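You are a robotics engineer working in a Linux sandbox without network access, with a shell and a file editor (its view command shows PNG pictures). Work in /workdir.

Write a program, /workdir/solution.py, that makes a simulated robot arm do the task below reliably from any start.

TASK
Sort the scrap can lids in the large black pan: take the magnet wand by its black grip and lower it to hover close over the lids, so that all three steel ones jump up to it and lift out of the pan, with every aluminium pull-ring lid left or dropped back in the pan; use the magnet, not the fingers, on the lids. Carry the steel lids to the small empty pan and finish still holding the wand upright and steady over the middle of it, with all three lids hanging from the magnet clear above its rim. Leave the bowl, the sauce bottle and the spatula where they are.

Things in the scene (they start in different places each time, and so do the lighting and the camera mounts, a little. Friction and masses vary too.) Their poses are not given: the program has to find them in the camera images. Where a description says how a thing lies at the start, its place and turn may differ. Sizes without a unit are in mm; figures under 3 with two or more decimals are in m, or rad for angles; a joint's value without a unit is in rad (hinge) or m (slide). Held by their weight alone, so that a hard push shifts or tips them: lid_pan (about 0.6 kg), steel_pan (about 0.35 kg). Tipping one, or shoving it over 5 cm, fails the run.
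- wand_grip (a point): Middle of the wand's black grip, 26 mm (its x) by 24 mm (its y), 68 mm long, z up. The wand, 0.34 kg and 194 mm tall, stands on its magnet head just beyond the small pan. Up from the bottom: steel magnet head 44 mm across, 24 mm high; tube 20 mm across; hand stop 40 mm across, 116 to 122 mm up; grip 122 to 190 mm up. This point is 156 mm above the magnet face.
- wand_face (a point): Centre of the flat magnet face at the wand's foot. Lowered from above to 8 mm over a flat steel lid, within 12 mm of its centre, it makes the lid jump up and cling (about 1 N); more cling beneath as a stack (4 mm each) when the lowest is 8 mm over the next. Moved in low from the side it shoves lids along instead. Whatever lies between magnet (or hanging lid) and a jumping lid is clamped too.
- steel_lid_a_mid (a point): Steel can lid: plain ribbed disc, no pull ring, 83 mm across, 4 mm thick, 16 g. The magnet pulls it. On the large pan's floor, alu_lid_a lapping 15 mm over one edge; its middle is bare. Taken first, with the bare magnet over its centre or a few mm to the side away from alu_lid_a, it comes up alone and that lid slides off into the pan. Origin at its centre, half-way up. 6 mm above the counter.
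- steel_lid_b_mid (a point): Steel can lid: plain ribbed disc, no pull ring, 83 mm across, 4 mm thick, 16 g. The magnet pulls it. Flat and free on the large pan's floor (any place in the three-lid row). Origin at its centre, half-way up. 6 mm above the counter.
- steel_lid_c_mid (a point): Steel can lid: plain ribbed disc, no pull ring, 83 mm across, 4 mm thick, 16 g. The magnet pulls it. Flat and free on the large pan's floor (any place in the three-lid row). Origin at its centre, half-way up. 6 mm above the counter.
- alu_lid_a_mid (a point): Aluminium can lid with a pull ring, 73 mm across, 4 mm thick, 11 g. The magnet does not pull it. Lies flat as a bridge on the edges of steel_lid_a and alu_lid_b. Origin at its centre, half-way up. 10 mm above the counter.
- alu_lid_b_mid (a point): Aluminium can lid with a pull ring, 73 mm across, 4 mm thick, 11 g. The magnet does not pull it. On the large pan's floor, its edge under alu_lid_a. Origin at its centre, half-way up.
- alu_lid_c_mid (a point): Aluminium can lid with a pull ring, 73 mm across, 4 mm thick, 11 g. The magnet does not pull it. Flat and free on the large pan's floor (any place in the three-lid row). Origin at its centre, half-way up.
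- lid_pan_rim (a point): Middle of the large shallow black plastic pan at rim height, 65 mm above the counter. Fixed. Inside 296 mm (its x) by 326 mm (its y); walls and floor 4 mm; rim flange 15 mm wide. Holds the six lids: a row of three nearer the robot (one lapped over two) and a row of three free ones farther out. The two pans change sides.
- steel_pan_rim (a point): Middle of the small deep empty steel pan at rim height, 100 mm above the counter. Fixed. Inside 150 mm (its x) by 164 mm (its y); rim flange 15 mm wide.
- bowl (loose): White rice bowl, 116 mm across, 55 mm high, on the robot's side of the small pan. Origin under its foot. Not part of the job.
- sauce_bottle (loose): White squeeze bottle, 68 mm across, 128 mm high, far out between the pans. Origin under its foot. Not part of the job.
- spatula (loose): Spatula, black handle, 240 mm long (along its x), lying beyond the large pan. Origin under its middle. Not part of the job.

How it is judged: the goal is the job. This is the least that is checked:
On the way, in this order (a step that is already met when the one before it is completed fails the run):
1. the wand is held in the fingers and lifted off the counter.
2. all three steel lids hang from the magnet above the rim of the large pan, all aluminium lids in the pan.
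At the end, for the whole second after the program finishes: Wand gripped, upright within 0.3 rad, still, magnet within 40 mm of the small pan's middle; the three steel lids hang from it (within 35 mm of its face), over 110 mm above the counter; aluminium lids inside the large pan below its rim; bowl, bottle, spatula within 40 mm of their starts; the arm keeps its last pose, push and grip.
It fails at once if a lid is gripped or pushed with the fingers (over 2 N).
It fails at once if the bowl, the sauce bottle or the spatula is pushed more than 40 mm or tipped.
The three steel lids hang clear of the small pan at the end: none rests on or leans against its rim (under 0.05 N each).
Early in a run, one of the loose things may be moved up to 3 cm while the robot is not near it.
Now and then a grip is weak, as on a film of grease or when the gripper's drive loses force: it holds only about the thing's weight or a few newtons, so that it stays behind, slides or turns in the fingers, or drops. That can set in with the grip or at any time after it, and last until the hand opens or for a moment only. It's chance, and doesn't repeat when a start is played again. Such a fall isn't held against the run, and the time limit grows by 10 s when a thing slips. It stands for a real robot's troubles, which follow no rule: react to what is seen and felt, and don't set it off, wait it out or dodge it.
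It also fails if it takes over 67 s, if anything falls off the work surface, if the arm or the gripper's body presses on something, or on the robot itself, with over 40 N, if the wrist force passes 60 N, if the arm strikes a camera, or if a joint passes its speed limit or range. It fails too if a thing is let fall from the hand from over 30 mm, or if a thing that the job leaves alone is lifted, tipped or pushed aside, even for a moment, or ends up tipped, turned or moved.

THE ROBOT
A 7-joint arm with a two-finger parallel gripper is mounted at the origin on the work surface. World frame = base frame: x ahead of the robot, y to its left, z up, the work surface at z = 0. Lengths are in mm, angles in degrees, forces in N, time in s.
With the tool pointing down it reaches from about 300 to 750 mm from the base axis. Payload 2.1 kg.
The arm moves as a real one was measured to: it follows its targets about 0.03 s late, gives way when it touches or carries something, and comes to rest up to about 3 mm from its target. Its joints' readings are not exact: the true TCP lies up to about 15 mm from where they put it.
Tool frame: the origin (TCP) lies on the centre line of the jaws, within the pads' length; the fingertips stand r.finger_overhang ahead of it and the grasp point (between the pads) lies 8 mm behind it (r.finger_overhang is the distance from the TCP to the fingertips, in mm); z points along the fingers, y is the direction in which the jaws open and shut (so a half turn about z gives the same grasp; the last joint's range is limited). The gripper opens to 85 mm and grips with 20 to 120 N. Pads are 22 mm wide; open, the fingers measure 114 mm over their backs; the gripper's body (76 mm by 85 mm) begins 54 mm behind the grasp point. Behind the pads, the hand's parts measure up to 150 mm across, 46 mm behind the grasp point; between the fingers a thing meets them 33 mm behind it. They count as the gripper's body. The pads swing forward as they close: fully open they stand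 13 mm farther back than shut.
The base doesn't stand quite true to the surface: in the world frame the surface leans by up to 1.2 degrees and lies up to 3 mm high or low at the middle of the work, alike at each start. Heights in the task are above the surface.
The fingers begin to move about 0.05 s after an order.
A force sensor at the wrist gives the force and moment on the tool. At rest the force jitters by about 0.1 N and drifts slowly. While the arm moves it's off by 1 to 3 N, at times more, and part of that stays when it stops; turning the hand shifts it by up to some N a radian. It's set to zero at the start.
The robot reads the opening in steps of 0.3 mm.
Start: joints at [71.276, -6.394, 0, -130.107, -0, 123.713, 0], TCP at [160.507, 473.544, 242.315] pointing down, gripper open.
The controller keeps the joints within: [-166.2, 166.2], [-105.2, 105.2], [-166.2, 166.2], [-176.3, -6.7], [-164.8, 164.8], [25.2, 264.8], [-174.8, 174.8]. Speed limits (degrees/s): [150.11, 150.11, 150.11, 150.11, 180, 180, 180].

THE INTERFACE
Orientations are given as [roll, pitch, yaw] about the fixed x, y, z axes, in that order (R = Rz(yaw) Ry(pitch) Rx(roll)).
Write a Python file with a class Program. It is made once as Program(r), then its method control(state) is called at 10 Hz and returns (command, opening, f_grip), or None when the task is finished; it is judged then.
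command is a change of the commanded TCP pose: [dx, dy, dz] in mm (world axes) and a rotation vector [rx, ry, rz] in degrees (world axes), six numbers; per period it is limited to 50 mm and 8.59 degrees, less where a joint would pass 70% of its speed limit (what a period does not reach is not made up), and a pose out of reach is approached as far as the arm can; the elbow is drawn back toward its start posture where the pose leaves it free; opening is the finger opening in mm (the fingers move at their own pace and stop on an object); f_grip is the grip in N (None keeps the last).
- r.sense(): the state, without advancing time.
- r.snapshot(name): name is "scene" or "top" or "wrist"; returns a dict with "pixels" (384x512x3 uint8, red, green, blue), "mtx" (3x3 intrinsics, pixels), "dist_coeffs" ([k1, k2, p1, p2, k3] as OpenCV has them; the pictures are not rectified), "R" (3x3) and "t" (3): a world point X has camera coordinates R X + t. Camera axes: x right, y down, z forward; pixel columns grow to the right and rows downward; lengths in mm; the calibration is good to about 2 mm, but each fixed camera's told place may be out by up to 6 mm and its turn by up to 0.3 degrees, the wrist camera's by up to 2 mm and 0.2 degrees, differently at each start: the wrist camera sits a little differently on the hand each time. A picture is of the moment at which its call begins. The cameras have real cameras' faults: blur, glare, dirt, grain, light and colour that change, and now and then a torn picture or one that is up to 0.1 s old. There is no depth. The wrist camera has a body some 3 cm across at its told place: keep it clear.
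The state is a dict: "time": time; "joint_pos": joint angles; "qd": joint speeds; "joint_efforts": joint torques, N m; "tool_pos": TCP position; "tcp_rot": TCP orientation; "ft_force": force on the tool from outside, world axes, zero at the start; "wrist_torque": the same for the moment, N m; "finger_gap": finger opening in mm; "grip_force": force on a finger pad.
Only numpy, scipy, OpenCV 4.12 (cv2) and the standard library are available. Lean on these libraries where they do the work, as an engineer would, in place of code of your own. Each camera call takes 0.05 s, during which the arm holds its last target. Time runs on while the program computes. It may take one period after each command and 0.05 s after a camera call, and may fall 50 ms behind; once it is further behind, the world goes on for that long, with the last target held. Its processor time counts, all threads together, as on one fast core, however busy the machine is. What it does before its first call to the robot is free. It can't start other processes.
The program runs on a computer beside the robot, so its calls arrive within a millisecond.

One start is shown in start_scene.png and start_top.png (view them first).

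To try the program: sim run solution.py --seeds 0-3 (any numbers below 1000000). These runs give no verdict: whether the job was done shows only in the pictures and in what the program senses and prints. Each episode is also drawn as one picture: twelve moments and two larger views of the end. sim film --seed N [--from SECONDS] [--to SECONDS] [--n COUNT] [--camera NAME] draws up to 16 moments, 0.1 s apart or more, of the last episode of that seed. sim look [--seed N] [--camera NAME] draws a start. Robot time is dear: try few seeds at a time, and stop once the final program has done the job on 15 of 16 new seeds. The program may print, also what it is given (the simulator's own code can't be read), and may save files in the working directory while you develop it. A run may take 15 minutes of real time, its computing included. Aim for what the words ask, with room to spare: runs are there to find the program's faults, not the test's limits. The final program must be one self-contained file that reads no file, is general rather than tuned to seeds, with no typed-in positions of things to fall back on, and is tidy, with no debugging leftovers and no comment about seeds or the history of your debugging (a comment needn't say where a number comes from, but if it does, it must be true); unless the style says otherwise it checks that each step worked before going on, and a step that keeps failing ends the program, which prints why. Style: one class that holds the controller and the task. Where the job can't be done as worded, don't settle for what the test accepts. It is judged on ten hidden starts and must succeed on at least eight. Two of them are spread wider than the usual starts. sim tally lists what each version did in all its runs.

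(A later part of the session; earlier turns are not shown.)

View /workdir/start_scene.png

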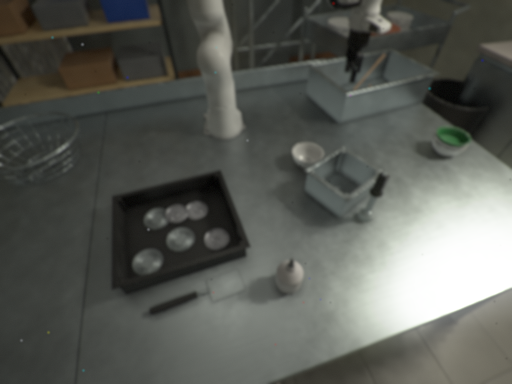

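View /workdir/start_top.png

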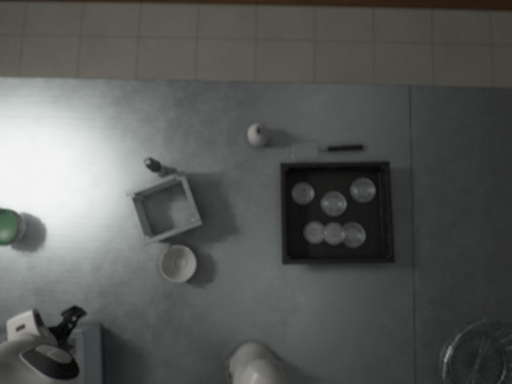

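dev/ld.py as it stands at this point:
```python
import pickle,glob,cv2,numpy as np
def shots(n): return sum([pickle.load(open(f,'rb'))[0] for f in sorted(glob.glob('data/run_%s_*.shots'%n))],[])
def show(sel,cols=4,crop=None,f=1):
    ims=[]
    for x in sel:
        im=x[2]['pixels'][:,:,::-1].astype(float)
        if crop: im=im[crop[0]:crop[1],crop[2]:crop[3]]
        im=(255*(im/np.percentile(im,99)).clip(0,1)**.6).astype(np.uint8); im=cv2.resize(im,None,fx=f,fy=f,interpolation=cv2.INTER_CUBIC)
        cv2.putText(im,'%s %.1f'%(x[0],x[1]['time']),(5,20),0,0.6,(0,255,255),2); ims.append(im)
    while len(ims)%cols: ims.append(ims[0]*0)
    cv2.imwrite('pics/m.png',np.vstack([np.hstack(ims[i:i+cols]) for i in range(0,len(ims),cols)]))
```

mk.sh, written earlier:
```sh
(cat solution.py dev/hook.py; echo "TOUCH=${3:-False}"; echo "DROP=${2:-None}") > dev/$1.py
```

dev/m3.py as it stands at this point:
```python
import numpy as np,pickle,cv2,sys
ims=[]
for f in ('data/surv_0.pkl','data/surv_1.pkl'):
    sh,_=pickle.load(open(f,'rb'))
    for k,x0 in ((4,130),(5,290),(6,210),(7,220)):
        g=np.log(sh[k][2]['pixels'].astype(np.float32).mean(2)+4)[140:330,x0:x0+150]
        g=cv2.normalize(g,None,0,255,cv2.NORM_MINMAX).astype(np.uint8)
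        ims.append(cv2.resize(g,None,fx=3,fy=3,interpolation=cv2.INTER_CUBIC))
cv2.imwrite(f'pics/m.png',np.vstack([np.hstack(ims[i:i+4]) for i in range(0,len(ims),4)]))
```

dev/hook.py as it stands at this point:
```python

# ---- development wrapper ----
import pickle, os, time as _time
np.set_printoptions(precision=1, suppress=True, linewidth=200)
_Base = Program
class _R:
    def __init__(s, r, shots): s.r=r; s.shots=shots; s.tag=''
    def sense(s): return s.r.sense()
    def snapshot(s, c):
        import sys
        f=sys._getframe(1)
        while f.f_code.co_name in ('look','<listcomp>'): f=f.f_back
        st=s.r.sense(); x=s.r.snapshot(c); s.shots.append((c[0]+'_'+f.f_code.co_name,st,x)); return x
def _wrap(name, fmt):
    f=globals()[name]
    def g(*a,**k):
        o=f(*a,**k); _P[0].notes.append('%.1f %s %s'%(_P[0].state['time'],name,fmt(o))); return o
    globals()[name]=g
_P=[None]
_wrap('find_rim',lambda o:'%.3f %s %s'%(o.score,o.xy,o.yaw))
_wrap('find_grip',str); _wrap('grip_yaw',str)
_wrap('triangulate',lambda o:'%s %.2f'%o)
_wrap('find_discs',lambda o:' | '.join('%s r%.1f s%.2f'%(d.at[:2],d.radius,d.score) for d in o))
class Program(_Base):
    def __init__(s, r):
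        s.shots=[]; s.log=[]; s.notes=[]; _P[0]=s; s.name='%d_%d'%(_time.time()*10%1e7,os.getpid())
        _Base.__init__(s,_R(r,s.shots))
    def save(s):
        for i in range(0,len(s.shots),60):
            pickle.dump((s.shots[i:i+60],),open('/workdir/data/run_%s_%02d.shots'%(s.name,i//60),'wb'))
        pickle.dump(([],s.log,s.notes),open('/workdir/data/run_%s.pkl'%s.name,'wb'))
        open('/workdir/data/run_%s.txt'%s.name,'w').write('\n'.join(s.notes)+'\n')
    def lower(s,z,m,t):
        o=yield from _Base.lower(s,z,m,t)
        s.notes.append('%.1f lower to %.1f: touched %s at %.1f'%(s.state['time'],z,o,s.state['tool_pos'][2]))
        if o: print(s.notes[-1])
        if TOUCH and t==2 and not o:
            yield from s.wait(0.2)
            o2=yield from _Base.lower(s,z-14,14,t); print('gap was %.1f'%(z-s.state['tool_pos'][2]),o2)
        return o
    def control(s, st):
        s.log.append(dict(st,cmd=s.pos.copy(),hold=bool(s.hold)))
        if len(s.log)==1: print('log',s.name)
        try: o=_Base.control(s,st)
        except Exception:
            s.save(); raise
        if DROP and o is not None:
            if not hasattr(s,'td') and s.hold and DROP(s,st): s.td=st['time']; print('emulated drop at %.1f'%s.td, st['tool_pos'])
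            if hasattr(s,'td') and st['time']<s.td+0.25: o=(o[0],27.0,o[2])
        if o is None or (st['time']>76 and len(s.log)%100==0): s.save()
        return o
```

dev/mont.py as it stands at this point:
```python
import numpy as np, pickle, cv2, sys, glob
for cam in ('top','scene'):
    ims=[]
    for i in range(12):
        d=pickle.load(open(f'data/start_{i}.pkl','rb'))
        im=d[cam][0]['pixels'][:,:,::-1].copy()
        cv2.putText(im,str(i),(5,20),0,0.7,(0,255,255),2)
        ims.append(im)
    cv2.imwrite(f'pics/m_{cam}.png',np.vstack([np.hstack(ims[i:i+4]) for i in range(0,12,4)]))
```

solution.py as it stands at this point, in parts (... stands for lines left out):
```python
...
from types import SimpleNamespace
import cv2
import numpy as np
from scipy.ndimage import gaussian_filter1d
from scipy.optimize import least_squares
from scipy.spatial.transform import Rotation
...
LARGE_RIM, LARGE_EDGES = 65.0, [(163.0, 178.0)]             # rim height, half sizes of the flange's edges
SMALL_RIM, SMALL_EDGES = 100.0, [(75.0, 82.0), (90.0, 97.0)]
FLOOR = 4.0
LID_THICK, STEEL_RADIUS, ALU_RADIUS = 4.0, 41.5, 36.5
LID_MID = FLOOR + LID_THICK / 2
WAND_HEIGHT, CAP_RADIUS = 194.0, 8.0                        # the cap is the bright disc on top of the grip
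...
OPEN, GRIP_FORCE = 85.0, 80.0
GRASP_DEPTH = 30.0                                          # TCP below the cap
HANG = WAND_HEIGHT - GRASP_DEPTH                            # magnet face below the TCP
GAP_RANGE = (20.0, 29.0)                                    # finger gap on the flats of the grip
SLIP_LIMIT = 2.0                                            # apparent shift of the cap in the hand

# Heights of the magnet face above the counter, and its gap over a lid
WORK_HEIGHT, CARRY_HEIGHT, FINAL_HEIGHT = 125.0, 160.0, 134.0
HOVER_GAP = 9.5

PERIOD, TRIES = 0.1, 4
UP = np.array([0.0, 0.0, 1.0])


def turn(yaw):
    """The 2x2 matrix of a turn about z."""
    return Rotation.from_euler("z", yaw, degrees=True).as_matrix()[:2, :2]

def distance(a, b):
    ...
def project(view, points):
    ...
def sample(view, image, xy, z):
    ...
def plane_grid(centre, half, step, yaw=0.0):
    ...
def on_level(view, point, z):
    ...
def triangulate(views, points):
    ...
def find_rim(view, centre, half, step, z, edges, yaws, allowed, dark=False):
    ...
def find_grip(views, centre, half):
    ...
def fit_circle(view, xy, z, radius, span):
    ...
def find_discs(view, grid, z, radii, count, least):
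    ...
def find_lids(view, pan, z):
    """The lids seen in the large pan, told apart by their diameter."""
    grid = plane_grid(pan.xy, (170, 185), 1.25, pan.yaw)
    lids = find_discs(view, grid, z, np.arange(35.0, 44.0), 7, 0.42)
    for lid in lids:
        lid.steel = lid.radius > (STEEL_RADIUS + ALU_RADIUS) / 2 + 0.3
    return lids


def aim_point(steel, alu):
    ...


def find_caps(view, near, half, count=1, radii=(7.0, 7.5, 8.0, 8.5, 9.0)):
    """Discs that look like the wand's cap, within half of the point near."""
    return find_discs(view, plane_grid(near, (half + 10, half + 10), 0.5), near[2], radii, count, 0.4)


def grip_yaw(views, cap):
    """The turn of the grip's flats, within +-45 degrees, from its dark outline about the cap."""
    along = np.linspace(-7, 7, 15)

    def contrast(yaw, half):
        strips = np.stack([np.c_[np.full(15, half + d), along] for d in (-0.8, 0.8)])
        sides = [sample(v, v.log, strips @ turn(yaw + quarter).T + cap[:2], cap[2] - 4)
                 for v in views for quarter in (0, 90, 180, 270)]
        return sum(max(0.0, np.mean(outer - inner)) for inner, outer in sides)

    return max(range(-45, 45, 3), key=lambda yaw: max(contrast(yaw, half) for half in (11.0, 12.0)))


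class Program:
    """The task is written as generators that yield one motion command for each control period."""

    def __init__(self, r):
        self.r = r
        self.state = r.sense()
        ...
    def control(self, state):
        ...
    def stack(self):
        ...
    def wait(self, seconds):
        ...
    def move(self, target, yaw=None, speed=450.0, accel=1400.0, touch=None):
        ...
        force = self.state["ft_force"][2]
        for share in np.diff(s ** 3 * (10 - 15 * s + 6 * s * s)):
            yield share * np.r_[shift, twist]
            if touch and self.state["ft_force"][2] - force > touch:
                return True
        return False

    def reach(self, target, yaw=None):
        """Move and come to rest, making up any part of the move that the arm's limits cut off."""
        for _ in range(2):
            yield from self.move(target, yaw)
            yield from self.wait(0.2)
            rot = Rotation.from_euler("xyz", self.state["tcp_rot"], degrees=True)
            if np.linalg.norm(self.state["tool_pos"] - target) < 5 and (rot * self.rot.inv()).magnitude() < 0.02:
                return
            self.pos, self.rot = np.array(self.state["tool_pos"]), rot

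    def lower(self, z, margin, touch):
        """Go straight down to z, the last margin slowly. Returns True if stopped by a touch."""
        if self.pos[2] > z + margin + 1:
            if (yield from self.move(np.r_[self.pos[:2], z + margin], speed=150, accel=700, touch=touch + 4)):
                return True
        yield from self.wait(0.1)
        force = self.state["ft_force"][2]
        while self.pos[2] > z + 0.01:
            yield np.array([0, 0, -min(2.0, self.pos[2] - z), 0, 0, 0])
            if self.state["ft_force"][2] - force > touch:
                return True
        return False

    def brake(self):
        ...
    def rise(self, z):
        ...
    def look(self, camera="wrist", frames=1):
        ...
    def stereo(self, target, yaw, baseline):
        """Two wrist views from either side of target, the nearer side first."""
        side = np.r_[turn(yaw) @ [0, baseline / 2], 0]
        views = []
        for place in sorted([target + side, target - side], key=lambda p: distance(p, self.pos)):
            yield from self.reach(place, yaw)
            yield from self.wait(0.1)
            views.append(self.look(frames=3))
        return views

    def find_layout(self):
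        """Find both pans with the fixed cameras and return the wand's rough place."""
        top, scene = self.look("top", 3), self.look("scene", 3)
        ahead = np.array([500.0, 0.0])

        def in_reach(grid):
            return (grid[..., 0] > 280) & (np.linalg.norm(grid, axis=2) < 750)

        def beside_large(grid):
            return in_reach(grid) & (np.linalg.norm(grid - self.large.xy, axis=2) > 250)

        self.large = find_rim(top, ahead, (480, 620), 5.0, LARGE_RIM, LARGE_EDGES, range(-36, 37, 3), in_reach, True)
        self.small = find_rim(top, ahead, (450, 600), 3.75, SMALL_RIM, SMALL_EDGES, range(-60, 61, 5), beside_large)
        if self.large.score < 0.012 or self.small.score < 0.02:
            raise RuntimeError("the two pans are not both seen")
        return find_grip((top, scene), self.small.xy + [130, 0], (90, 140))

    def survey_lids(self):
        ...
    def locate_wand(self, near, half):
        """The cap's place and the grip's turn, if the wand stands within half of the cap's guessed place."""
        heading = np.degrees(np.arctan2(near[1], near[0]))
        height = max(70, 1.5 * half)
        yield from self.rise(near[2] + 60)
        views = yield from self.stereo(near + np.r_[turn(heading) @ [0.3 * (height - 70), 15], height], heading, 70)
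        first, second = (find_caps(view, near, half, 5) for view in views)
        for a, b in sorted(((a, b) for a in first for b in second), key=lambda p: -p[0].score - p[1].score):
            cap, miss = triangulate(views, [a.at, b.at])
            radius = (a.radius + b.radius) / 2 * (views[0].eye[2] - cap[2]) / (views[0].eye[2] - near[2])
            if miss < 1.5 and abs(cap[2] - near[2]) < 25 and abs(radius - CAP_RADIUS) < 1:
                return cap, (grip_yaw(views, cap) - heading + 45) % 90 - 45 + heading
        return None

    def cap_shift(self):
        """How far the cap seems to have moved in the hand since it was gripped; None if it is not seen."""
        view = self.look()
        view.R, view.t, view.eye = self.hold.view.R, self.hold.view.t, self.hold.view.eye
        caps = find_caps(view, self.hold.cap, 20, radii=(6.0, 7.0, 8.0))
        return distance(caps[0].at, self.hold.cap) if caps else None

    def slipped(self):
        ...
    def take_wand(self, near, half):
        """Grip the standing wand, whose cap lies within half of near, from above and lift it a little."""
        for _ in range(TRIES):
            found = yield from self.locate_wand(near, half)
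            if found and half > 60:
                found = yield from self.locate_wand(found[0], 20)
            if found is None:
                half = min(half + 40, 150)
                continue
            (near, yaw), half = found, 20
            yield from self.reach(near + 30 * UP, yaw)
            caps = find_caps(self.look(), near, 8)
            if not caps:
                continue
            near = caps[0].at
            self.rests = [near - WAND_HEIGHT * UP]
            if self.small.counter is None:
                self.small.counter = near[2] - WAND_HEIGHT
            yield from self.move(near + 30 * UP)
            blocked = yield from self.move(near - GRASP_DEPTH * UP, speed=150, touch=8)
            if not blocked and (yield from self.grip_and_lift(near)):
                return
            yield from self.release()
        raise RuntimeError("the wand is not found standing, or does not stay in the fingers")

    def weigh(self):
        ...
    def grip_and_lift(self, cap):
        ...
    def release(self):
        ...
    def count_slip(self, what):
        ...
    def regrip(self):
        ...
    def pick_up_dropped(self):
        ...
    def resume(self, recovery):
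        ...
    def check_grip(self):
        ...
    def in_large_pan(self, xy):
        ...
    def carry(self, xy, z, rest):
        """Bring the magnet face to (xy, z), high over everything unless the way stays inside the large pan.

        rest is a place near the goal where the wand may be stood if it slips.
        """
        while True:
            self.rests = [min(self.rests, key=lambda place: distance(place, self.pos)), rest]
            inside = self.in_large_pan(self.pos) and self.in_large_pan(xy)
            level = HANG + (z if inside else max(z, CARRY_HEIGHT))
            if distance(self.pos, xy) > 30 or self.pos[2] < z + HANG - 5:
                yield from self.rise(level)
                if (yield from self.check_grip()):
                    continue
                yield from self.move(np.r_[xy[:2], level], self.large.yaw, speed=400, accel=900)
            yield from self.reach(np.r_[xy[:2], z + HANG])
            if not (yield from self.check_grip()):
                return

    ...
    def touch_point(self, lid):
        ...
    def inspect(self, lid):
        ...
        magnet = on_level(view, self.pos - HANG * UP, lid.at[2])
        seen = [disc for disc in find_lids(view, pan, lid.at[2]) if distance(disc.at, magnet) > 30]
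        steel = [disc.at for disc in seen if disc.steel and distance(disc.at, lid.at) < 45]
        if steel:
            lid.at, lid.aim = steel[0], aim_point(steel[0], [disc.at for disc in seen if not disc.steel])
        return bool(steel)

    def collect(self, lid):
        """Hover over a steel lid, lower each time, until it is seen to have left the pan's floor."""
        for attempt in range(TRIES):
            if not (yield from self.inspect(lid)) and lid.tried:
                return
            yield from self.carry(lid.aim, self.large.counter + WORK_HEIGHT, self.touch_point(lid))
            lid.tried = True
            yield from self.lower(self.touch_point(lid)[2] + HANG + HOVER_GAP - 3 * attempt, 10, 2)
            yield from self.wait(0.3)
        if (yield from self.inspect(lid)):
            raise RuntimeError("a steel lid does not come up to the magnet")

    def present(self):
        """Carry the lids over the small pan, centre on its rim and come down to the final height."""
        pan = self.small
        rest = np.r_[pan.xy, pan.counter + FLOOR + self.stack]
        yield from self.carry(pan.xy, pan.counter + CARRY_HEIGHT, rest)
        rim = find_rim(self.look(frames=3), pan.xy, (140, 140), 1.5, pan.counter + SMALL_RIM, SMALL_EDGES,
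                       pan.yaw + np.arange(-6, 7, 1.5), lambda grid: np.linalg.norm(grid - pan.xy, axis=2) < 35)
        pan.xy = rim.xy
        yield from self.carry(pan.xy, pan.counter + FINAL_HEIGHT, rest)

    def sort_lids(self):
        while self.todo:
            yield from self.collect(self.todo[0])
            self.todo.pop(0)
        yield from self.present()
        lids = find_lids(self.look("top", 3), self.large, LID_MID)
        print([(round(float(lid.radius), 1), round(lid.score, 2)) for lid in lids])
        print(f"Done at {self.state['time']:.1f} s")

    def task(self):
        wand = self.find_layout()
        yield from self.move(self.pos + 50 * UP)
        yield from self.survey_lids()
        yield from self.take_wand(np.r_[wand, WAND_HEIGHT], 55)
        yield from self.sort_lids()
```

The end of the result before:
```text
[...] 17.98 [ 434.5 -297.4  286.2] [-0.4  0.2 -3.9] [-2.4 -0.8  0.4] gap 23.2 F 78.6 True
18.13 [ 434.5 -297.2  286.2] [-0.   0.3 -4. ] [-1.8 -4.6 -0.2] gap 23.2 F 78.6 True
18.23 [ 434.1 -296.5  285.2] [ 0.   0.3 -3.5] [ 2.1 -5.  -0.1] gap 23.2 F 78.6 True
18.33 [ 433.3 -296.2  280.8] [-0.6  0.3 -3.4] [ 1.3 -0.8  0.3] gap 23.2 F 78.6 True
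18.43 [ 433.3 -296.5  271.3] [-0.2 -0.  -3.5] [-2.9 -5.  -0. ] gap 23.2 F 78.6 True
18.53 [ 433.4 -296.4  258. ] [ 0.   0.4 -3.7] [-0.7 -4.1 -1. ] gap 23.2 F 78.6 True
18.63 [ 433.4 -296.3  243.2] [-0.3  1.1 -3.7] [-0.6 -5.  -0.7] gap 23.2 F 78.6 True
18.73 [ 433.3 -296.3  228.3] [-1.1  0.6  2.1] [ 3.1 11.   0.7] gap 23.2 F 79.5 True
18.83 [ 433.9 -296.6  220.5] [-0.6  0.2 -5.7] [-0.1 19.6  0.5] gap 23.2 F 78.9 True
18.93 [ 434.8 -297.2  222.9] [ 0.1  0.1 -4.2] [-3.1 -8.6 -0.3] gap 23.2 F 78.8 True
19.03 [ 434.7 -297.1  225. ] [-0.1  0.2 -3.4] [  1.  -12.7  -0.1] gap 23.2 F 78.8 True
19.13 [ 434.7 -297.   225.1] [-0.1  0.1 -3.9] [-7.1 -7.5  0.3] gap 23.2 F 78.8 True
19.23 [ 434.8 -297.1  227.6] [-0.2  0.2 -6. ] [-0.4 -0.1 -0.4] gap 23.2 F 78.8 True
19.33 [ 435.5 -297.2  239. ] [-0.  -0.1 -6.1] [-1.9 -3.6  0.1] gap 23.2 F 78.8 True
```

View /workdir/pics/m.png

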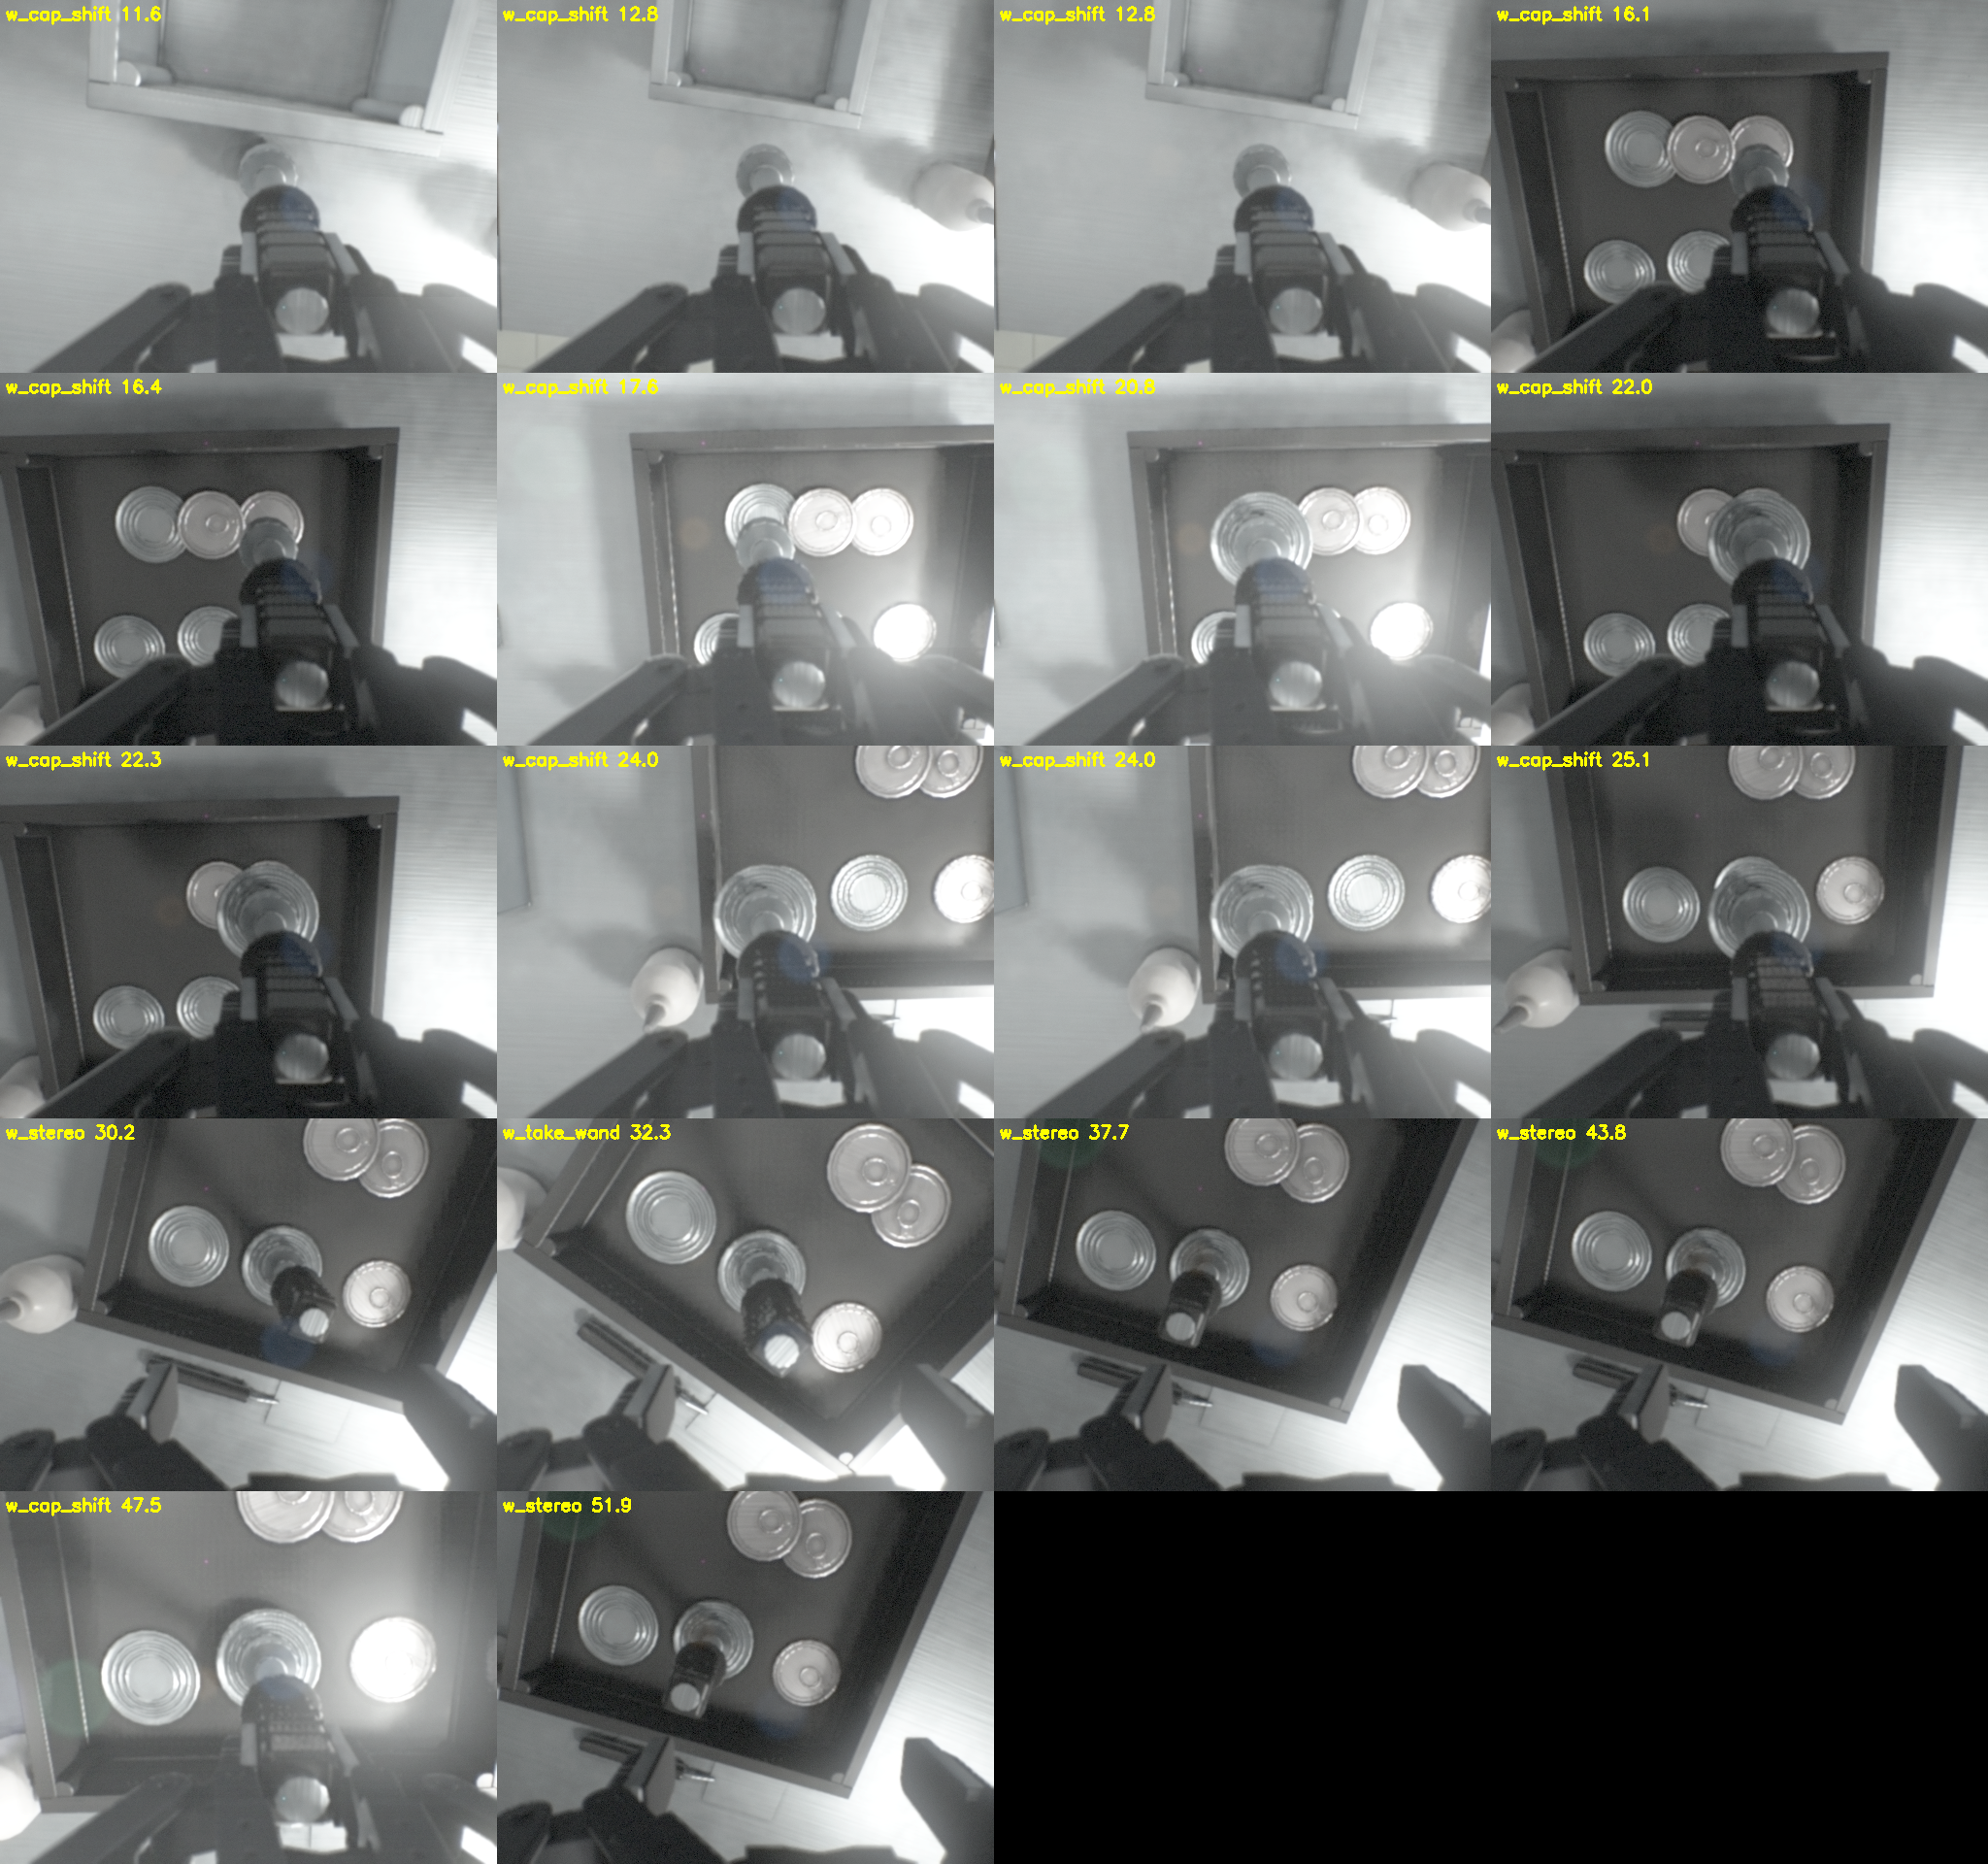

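```bash
cd /workdir; cat > dev/y1.py <<'E'
import sys,re; sys.path[:0]=['dev','.']
from ld import *
from solution import *
import solution as S
np.set_printoptions(precision=2,suppress=True,linewidth=200)
def mk(xs):
    it=iter(xs); p=Program.__new__(Program); p.r=SimpleNamespace(snapshot=lambda c:next(it)[2]); return p.look(frames=len(xs))
def outline(views,cap):
    along=np.linspace(-7,7,15)
    def contrast(yaw,half):
        strips=np.stack([np.c_[np.full(15,half+d),along] for d in (-.8,.8)])
        sides=[sample(v,v.log,strips@turn(yaw+q).T+cap[:2],cap[2]-4) for v in views for q in (0,90,180,270)]
        return sum(abs(np.median(o-i)) for i,o in sides)
    sc=[max(contrast(y,h) for h in (11,12)) for y in range(-45,45,3)]
    return range(-45,45,3)[np.argmax(sc)],max(sc)/np.median(sc)
def fourfold(views,cap,lo,hi,dz):
    tot=0;n=0
    for v in views:
        g=plane_grid(cap,(18,18),.5); p=sample(v,v.log,g,cap[2]-dz)
        z=cv2.Sobel(p,cv2.CV_32F,0,1)+1j*cv2.Sobel(p,cv2.CV_32F,1,0)
        r=np.linalg.norm(g-cap[:2],axis=2); m=(r>=lo)&(r<hi)
        w=np.abs(z[m]); w=np.minimum(w,np.percentile(w,90))**2; tot+=(w*np.exp(4j*np.angle(z[m]))).sum(); n+=w.sum()
    return round(np.degrees(np.angle(tot))/4),round(abs(tot)/n,2)
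if __name__=='__main__':
  ims=[]
  for f in sorted(glob.glob('data/run_*_00.shots')):
    n=f[9:-9]; sh=shots(n); st=[x for x in sh if x[0]=='w_stereo']
    for k in range(6,len(st)-5,6):
        vs=[mk(st[k:k+3]),mk(st[k+3:k+6])]
        near=np.r_[(st[k][1]['tool_pos']+st[k+3][1]['tool_pos'])[:2]/2,st[k][1]['tool_pos'][2]-70]
        c=[find_caps(v,near,55) for v in vs]
        if not all(c): continue
        cap,miss=triangulate(vs,[q[0].at for q in c])
        print(n,cap,'old',grip_yaw(vs,cap),'abs',outline(vs,cap),'stripe',fourfold(vs,cap,0,5.5,0),'ring',fourfold(vs,cap,10.5,17,4))
        for v in vs:
            p=sample(v,v.log,plane_grid(cap,(25,25),.25),cap[2]-4); ims.append(cv2.normalize(p,None,0,255,cv2.NORM_MINMAX).astype(np.uint8))
  while len(ims)%8: ims.append(ims[0]*0)
  cv2.imwrite('pics/m.png',np.vstack([np.hstack(ims[i:i+8]) for i in range(0,len(ims),8)]))
E
python3 dev/y1.py | sed 's/np.float32//g'
```

View /workdir/pics/m.png

```text
2231779_22994 [ 655.43 -220.45  197.11] old 9 abs (9, (2.6175566)) stripe (5, (0.24)) ring (9, (0.62))
2231779_22994 [571.82 227.84 207.92] old 42 abs (6, (1.5274994)) stripe (1, (0.81)) ring (2, (0.45))
2231779_22994 [570.83 227.95 207.13] old 39 abs (3, (1.4290857)) stripe (2, (0.78)) ring (2, (0.47))
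2231779_22994 [569.1  227.96 207.26] old 3 abs (6, (1.3944407)) stripe (1, (0.77)) ring (1, (0.41))
2231779_22994 [566.56 228.46 207.6 ] old 36 abs (-9, (1.511818)) stripe (1, (0.82)) ring (2, (0.44))
2231779_22995 [ 591.43 -263.87  197.57] old -39 abs (-45, (1.7685249)) stripe (20, (0.22)) ring (-40, (0.59))
2231779_22998 [545.29 181.91 193.75] old 9 abs (9, (2.5577598)) stripe (13, (0.34)) ring (10, (0.56))
2231780_22996 [620.25 165.68 194.67] old 0 abs (0, (2.1312542)) stripe (23, (0.19)) ring (2, (0.61))
2232451_7318 [ 568.81 -338.33  196.21] old -24 abs (-24, (1.5319245)) stripe (-4, (0.01)) ring (-22, (0.54))
2232665_12633 [603.75 147.   194.94] old 18 abs (18, (2.220778)) stripe (8, (0.43)) ring (19, (0.56))
```

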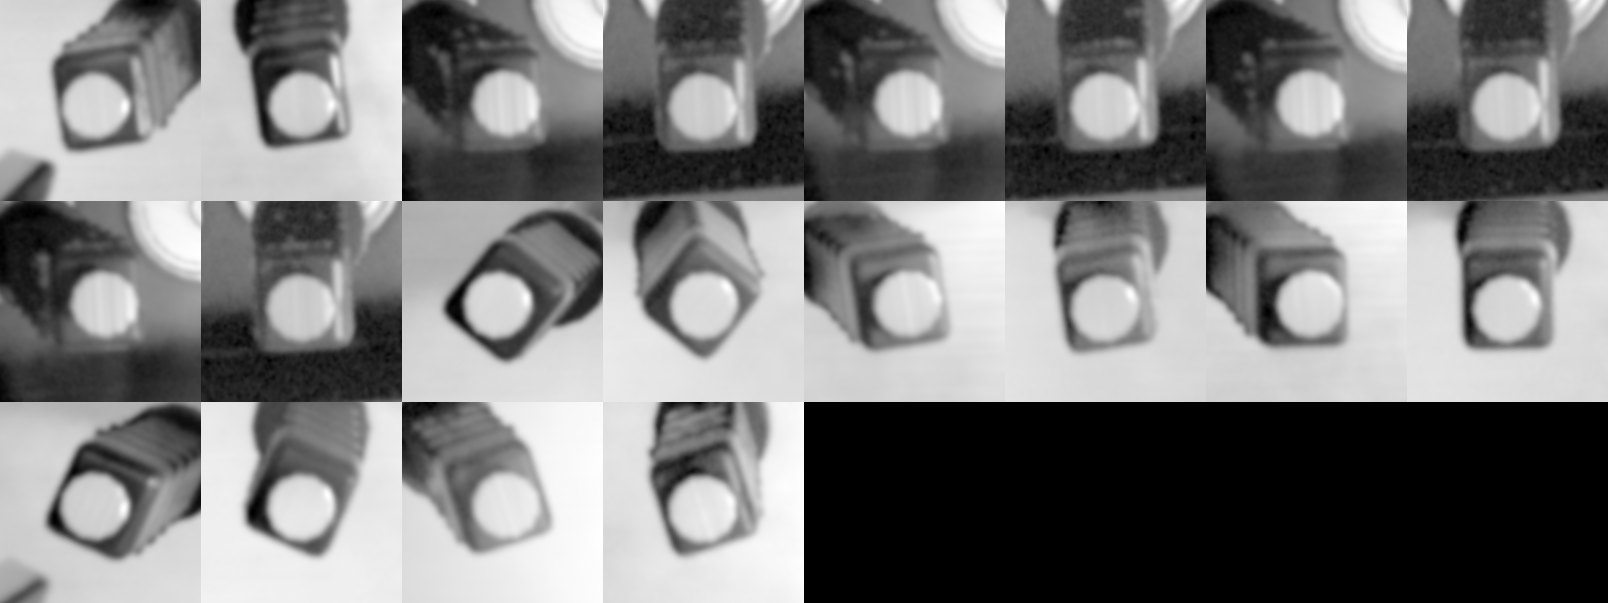

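```bash
cd /workdir; cat > dev/y2.py <<'E'
import sys; sys.path[:0]=['dev','.']
from y1 import *
for f in sorted(glob.glob('data/run_*_00.shots')):
    n=f[9:-9]; sh=shots(n); st=[x for x in sh if x[0]=='w_grip_and_lift']
    for k in range(0,len(st),3):
        v=mk(st[k:k+3]); p=st[k][1]['tool_pos']; cap=find_caps(v,p+30*UP,8)[0].at
        T=turn(st[k][1]['tcp_rot'][2])
        inv=SimpleNamespace(**{**vars(v),'gray':-v.log,'log':-v.log})
        d=find_discs(inv,plane_grid(cap,(35,35),.5),cap[2]-77,[20.0],1,0.1)[0]
        print(n,(cap-p)[:2]@T,(d.at-cap)[:2]@T,round(d.radius,1),round(d.score,2),st[k][1]['finger_gap'])
E
python3 dev/y2.py
```

```text
2231779_22994 [0.39 0.89] [ 0.01 -0.69] 19.8 0.45 23.24
2231779_22994 [-0.47  0.89] [-1.13 -0.64] 19.2 0.3 23.24
2231779_22995 [ 1.04 -0.71] [ 1.28 -0.44] 19.8 0.47 23.24
2231779_22998 [-0.03 -1.36] [0.29 0.5 ] 19.7 0.47 23.24
2231780_22996 [-0.12 -0.59] [ 0.05 -0.18] 19.4 0.46 23.24
2232451_7318 [0.9  0.85] [-0.1  -1.08] 19.6 0.48 23.24
2232665_12633 [0.2  0.51] [0.61 0.08] 19.7 0.51 23.24
```

```bash
cd /workdir; python3 - <<'E'
s=open('solution.py').read()
def rep(a,b):
    global s
    assert s.count(a)==1,a
    s=s.replace(a,b)
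def between(a,b,new):
    global s
    i=s.index(a); j=s.index(b,i) if b else len(s)
    s=s[:i]+new+s[j:]
rep("125.0, 160.0, 134.0","110.0, 160.0, 134.0")
between("def grip_yaw","class Program",'''def grip_yaw(views, cap):
    """The turn of the grip's flats, within +-45 degrees, from the directions of the edges about the cap."""
    grid = plane_grid(cap, (18, 18), 0.5)
    reach = np.linalg.norm(grid - cap[:2], axis=2)
    vote = 0j
    for view in views:
        plan = sample(view, view.log, grid, cap[2] - 4)
        slope = (cv2.Sobel(plan, cv2.CV_32F, 0, 1) + 1j * cv2.Sobel(plan, cv2.CV_32F, 1, 0))[abs(reach - 13.7) < 3.2]
        weight = np.minimum(np.abs(slope), np.percentile(np.abs(slope), 90)) ** 2
        vote += np.sum(weight * np.exp(4j * np.angle(slope)))
    return float(np.degrees(np.angle(vote)) / 4)


''')
rep('''    lids = find_discs(view, grid, z, np.arange(35.0, 44.0), 7, 0.42)
''','''    lids = [disc for disc in find_discs(view, grid, z, np.arange(35.0, 44.0), 8, 0.4)
            if ALU_RADIUS - 3.5 < disc.radius < STEEL_RADIUS + 3.5]
''')
between("    def reach(","    def lower(",'''    def on_target(self):
        """Whether the arm is at its commanded pose. If its limits cut a move short, adopt the pose it has."""
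        rot = Rotation.from_euler("xyz", self.state["tcp_rot"], degrees=True)
        if np.linalg.norm(self.state["tool_pos"] - self.pos) < 6 and (rot * self.rot.inv()).magnitude() < 0.025:
            return True
        self.pos, self.rot = np.array(self.state["tool_pos"]), rot
        return False

    def reach(self, target, yaw=None, needed=True):
        """Move and come to rest, making up any part of the move that was cut short."""
        for _ in range(3 if needed else 1):
            yield from self.move(target, yaw)
            yield from self.wait(0.2)
            if self.on_target():
                return
        if needed:
            raise RuntimeError(f"the arm does not get to {np.round(target)}")

''')
rep("yield from self.reach(place, yaw)","yield from self.reach(place, yaw, needed=False)")
rep('''        heading = np.degrees(np.arctan2(near[1], near[0]))
''','''        heading = self.yaw if distance(near, self.pos) < 150 else np.degrees(np.arctan2(near[1], near[0]))
''')
rep('''        caps = find_caps(view, self.hold.cap, 20, radii=(6.0, 7.0, 8.0))
        return distance(caps[0].at, self.hold.cap) if caps else None
''','''        # A sliding cap seems to move toward the camera's foot; beyond it lies a bright gap between the fingers.
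        farthest = distance(self.hold.cap, view.eye) + 6
        caps = [cap for cap in find_caps(view, self.hold.cap, 20, 3, radii=(6.0, 7.0, 8.0))
                if distance(cap.at, view.eye) < farthest and 5.3 < cap.radius < 9]
        return distance(caps[0].at, self.hold.cap) if caps else None
''')
rep('''            yield from self.move(near + 30 * UP)
''','''            for lid in self.todo:
                lid.tried |= distance(lid.at, near) < 25
            yield from self.move(near + 30 * UP)
''')
rep('''                yield from self.rise(level)
                if''','''                yield from self.rise(level)
                if not self.on_target():
                    yield from self.reach(np.r_[self.pos[:2] * 0.98, level])
                if''')
between("    def collect(","    def task(",'''    def collect(self, lid):
        """Hover over a steel lid, lower each time, until it is seen to have left the pan's floor."""
        gap = HOVER_GAP
        for attempt in range(TRIES + 1):
            if not (yield from self.inspect(lid)) and lid.tried:
                return
            if attempt == TRIES:
                raise RuntimeError("a steel lid does not come up to the magnet")
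            yield from self.carry(lid.aim, self.large.counter + WORK_HEIGHT, self.touch_point(lid))
            lid.tried = True
            if not (yield from self.lower(self.touch_point(lid)[2] + HANG + gap, 10, 2)):
                yield from self.wait(0.3)
                gap -= 3

    def present(self):
        """Carry the lids over the small pan, centre on its rim and come down to the final height."""
        pan = self.small
        floor = pan.counter + FLOOR + self.stack
        yield from self.carry(pan.xy, pan.counter + CARRY_HEIGHT, np.r_[pan.xy, floor])
        rim = find_rim(self.look(frames=3), pan.xy, (140, 140), 1.5, pan.counter + SMALL_RIM, SMALL_EDGES,
                       pan.yaw + np.arange(-6, 7, 1.5), lambda grid: np.linalg.norm(grid - pan.xy, axis=2) < 35)
        if rim.score > RIM_SCORE:
            pan.xy = rim.xy
        self.rests = [np.r_[pan.xy, floor]]
        yield from self.carry(pan.xy, pan.counter + FINAL_HEIGHT, self.rests[0])

    def sort_lids(self):
        """Collect the steel lids and present them, then check from above what is left in the large pan."""
        for _ in range(2):
            while self.todo:
                yield from self.collect(self.todo[0])
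                self.todo.pop(0)
            yield from self.present()
            left = find_lids(self.look("top", 3), self.large, self.large.counter + LID_MID)
            self.todo = [SimpleNamespace(at=lid.at, aim=lid.at, tried=True) for lid in left if lid.steel][:3]
            yield from self.wait(0.1)
            if not (yield from self.check_grip()) and not self.todo:
                break
        else:
            raise RuntimeError("the steel lids are not all brought over the small pan")
        if len(left) < 3:
            raise RuntimeError(f"only {len(left)} of the aluminium lids are seen in the large pan")
        print(f"Done at {self.state['time']:.1f} s: only the aluminium lids are left in the large pan")

''')
rep("if self.large.score < 0.012 or self.small.score < 0.02:","if min(self.large.score, self.small.score) < RIM_SCORE:")
rep("PERIOD, TRIES = 0.1, 4\n","RIM_SCORE = 0.012                                           # least edge contrast that counts as a rim\nPERIOD, TRIES = 0.1, 4\n")
open('solution.py','w').write(s)
h=open('dev/hook.py').read()
h=h.replace("(st['time']>76 and len(s.log)%100==0)","(st['time']>65.5 and not hasattr(s,'sv') and not setattr(s,'sv',1) and not s.slips)")
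open('dev/hook.py','w').write(h)
E
cat > dev/y3.py <<'E'
import sys; sys.path[:0]=['dev','.']
from y1 import *
for i in range(12):
    d=pickle.load(open(f'data/start_{i}.pkl','rb'))
    it={c:iter(d[c]) for c in ('top','scene')}
    p=Program.__new__(Program); p.r=SimpleNamespace(snapshot=lambda c:next(it[c])); w=p.find_layout()
    v=mk([(0,0,x) for x in d['top']])
    print(i,round(p.large.score,3),round(p.small.score,3),w,[(round(float(l.radius),1),round(l.score,2)) for l in find_lids(v,p.large,6)])
for f in sorted(glob.glob('data/run_*_00.shots')):
    n=f[9:-9]; sh=shots(n); out=[]; g=[]
    p=Program.__new__(Program)
    for x in sh:
        if x[0]=='w_grip_and_lift':
            g.append(x)
            if len(g)%3==0:
                v=mk(g[-3:]); p.hold=SimpleNamespace(view=v,cap=find_caps(v,x[1]['tool_pos']+30*UP,8)[0].at)
        if x[0]=='w_cap_shift':
            p.r=SimpleNamespace(snapshot=lambda c:x[2]); o=p.cap_shift(); out.append(o and round(o,1))
    print(n,out)
E
python3 dev/y3.py
(cat solution.py; cat <<'E'
_B=Program
class Program(_B):
    def task(s):
        yield from s.move(s.pos+50*UP)
        for r in (750,770):
            yield from s.reach(np.array([r*.96,r*.28,264.]),16,needed=False); print(r,s.state['tool_pos'],s.state['joint_pos'].round())
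            yield from s.reach(np.array([r*.96,r*.28,166.]),16,needed=False); print(r,s.state['tool_pos'],s.state['joint_pos'].round())
            yield from s.rise(326); print(s.state['tool_pos'],s.state['tcp_rot'],s.state['joint_pos'].round())
            if not s.on_target():
                yield from s.reach(np.r_[s.pos[:2]*.98,326]); print('made up',s.state['tool_pos'])
            yield from s.move(np.array([600,-50,326.]),0,speed=400,accel=900); yield from s.wait(.2); print(s.state['tool_pos'],s.state['tcp_rot'])
E
) > dev/reach.py; sim run dev/reach.py --seeds 0-0
```

```text
0 0.033 0.058 [ 624.9  -275.14] [(36.9, 0.64), (36.9, 0.52), (41.7, 0.51), (36.4, 0.49), (41.6, 0.45)]
1 0.03 0.054 [696.25  87.03] [(36.8, 0.64), (41.9, 0.63), (41.9, 0.62), (36.3, 0.47), (41.5, 0.46), (36.7, 0.4)]
2 0.04 0.059 [582.96 254.12] [(36.8, 0.68), (41.4, 0.66), (42.1, 0.65), (36.1, 0.54), (41.3, 0.52), (36.7, 0.51)]
3 0.038 0.042 [ 680.02 -151.2 ] [(37.0, 0.68), (41.6, 0.67), (41.7, 0.66), (37.5, 0.58), (41.4, 0.55), (37.9, 0.54)]
4 0.034 0.061 [670.59 221.68] [(37.7, 0.7), (41.3, 0.65), (41.7, 0.62), (36.4, 0.59), (36.9, 0.54), (41.8, 0.45)]
5 0.026 0.046 [685.75 148.8 ] [(36.7, 0.65), (41.8, 0.62), (41.7, 0.58), (36.9, 0.56), (41.5, 0.48), (36.9, 0.43)]
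6 0.04 0.049 [ 662.28 -268.66] [(43.2, 0.7), (38.0, 0.69), (42.0, 0.68), (41.9, 0.53), (36.7, 0.52), (36.4, 0.43)]
7 0.035 0.061 [617.14 153.63] [(37.2, 0.69), (41.4, 0.66), (41.8, 0.65), (36.7, 0.54), (37.0, 0.54), (42.3, 0.47)]
8 0.04 0.057 [ 599.07 -265.35] [(36.9, 0.69), (42.3, 0.69), (42.3, 0.67), (37.5, 0.6), (41.5, 0.58), (38.1, 0.52)]
9 0.032 0.051 [ 644.25 -212.  ] [(41.9, 0.64), (36.7, 0.64), (41.9, 0.63), (41.6, 0.49), (38.0, 0.49), (38.0, 0.4)]
10 0.034 0.066 [545.89 173.97] [(37.1, 0.68), (41.6, 0.65), (41.4, 0.64), (36.0, 0.58), (36.2, 0.52), (42.0, 0.47)]
11 0.031 0.038 [ 564.65 -324.68] [(41.6, 0.6), (41.7, 0.59), (36.5, 0.52), (36.6, 0.5), (41.2, 0.48), (39.7, 0.43)]
2231779_22994 [0.1, 0.1, 0.1, 0.1, 0.1, 0.1, 0.1, 0.1, 0.1, 0.1, 0.1, 0.2, 0.0, 0.1]
2231779_22995 [0.0, 0.1, 0.3, 0.3, 0.2, 0.2, 0.3, 0.2, 0.2, 0.1, 0.1, 0.2, 0.2, 0.0, 0.1, 0.2, 0.1, 0.2, 0.2, 0.2, 0.2, 0.2]
2231779_22998 [0.1, 0.1, 0.2, 0.1, 0.2, 0.0, 0.2, 0.1, 0.2, 0.2, 0.0, 0.0, 0.2, 0.1, 0.1, 0.1, 0.1, 0.2, 0.1, 0.1, 0.1, 0.0]
2231780_22996 [0.0, 0.1, 0.2, 0.1, 0.2, 0.1, 0.2, 0.2, 0.1, 0.1, 0.1, 0.1, 0.1, 0.0, 0.1, 0.1, 0.1, 0.1, 0.1, 0.1, 0.2, 0.0]
2232451_7318 [0.2, 0.1, 0.2, 0.2, 0.2, 0.2, 0.2, 0.1, 0.3, 0.3, 0.3, 0.2, 0.3, 0.3, 0.2, 0.2, 0.2, 0.3, 0.2, 0.2, 0.2, 0.2]
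2232665_12633 [0.1, 0.1, 0.2, 0.2, 0.2, 0.2, 0.2, 0.2, 0.2, 0.2, 0.2, 0.2, 0.1, 0.2, 0.2, 0.2, 0.2, 0.2, 0.1, 0.2, 0.2, 0.1, 0.2, 0.2, 0.1, 0.1]
seed 0: ran (14.0 s)
  peaks (forces smoothed over 0.04 s; joint_speed as a share of its limit): {'wrist_N': 2.64, 'joint_speed': 0.67}
  printed:
    750 [720.48654834 210.64262398 262.94513192] [ 24.  42. -13. -59.   9. 100.  -3.]
    750 [720.73471068 210.52523601 166.3247004 ] [ 22.  43.  -8. -70.   6. 113.  -3.]
    [720.41474471 210.42175692 326.11810391] [-1.79987291e+02 -1.02609216e-01  1.60092428e+01] [ 18.  45.  -5. -43.   3.  88.  -1.]
    [600.41771354 -48.94804388 325.71823023] [-1.79916075e+02  4.24322303e-02  1.01595461e-02]
    770 [740.17311626 216.13470324 263.93472768] [ 16.  49.   1. -44.  -1.  94.   1.]
    770 [740.02770113 215.83452333 166.08851717] [ 16.  49.   1. -60.  -1. 109.   1.]
    [732.00867742 213.67242079 321.41799687] [179.97703635  -0.56546359  15.88944413] [ 16.  54.   1. -27.  -1.  82.   0.]
    made up [716.80675418 209.19525361 322.08044153]
    [600.32460097 -49.5170754  322.91600687] [1.79971212e+02 2.25877943e-01 7.48959861e-02]
seed 0 drawn, picture: /workdir/pics/film_31_0.png
1 run
```

```bash
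cd /workdir; python3 - <<'E'
s=open('solution.py').read()
def rep(a,b):
    global s
    assert s.count(a)==1,a
    s=s.replace(a,b)
rep("def on_target(self):","def on_target(self, tolerance):")
rep('''        if np.linalg.norm(self.state["tool_pos"] - self.pos) < 6 and (rot * self.rot.inv()).magnitude() < 0.025:
''','''        miss = np.linalg.norm(self.state["tool_pos"] - self.pos)
        if miss < tolerance and (rot * self.rot.inv()).magnitude() < 0.02:
''')
rep("            if self.on_target():","            if self.on_target(3):")
rep("if not self.on_target():","if not self.on_target(6):")
rep("np.arange(35.0, 44.0), 8, 0.4)","np.arange(35.0, 44.0), 8, 0.34)")
rep("lid.steel = lid.radius > (STEEL_RADIUS + ALU_RADIUS) / 2 + 0.3","lid.steel = lid.radius > STEEL_RADIUS - 1.5 and lid.score > 0.42")
open('solution.py','w').write(s)
E
sh dev/mk.sh t; sim run dev/t.py --seeds 9,12,13,15-19 | grep -v drawn
```

```text
seed 9: ran (62.26 s, 1.61 s of it while the program computed)
  peaks (forces smoothed over 0.04 s; joint_speed as a share of its limit): {'wrist_N': 6.6, 'joint_speed': 0.36}
  printed:
    log 2235277_4718
    18.3 lower to 181.3: touched True at 227.7
    22.4 lower to 181.3: touched True at 227.8
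    26.6 lower to 181.3: touched True at 227.9
    Done at 60.8 s: only the aluminium lids are left in the large pan
seed 12: ran (42.82 s, 1.27 s of it while the program computed)
  peaks (forces smoothed over 0.04 s; joint_speed as a share of its limit): {'wrist_N': 25.08, 'joint_speed': 0.44}
  printed:
    log 2235277_4717
    34.3 lower to 187.4: touched True at 221.7
    Done at 41.5 s: only the aluminium lids are left in the large pan
seed 13: ran (50.32 s, 1.32 s of it while the program computed)
  peaks (forces smoothed over 0.04 s; joint_speed as a share of its limit): {'wrist_N': 7.19, 'joint_speed': 0.4}
  printed:
    log 2235277_4722
    17.6 s: the wand is slipping in the fingers
    20.5 lower to 167.3: touched True at 180.9
    Done at 48.9 s: only the aluminium lids are left in the large pan
seed 15: ran (42.36 s, 1.31 s of it while the program computed)
  peaks (forces smoothed over 0.04 s; joint_speed as a share of its limit): {'wrist_N': 7.21, 'joint_speed': 0.33}
  printed:
    log 2235279_4724
    Done at 41.0 s: only the aluminium lids are left in the large pan
seed 16: ran (45.37 s, 1.12 s of it while the program computed)
  peaks (forces smoothed over 0.04 s; joint_speed as a share of its limit): {'wrist_N': 7.29, 'joint_speed': 0.35}
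  printed:
    log 2235986_23375
    Done at 44.0 s: only the aluminium lids are left in the large pan
seed 17: ran (43.82 s, 1.27 s of it while the program computed)
  peaks (forces smoothed over 0.04 s; joint_speed as a share of its limit): {'wrist_N': 7.22, 'joint_speed': 0.37}
  printed:
    log 2235986_23447
    Done at 42.4 s: only the aluminium lids are left in the large pan
seed 18: ran (42.08 s, 1.12 s of it while the program computed)
  peaks (forces smoothed over 0.04 s; joint_speed as a share of its limit): {'wrist_N': 6.01, 'joint_speed': 0.32}
  printed:
    log 2236086_25645
    Done at 40.7 s: only the aluminium lids are left in the large pan
seed 19: ran (46.19 s, 1.14 s of it while the program computed)
  peaks (forces smoothed over 0.04 s; joint_speed as a share of its limit): {'wrist_N': 6.0, 'joint_speed': 0.31}
  printed:
    log 2236295_31120
    Done at 44.8 s: only the aluminium lids are left in the large pan
8 run
```

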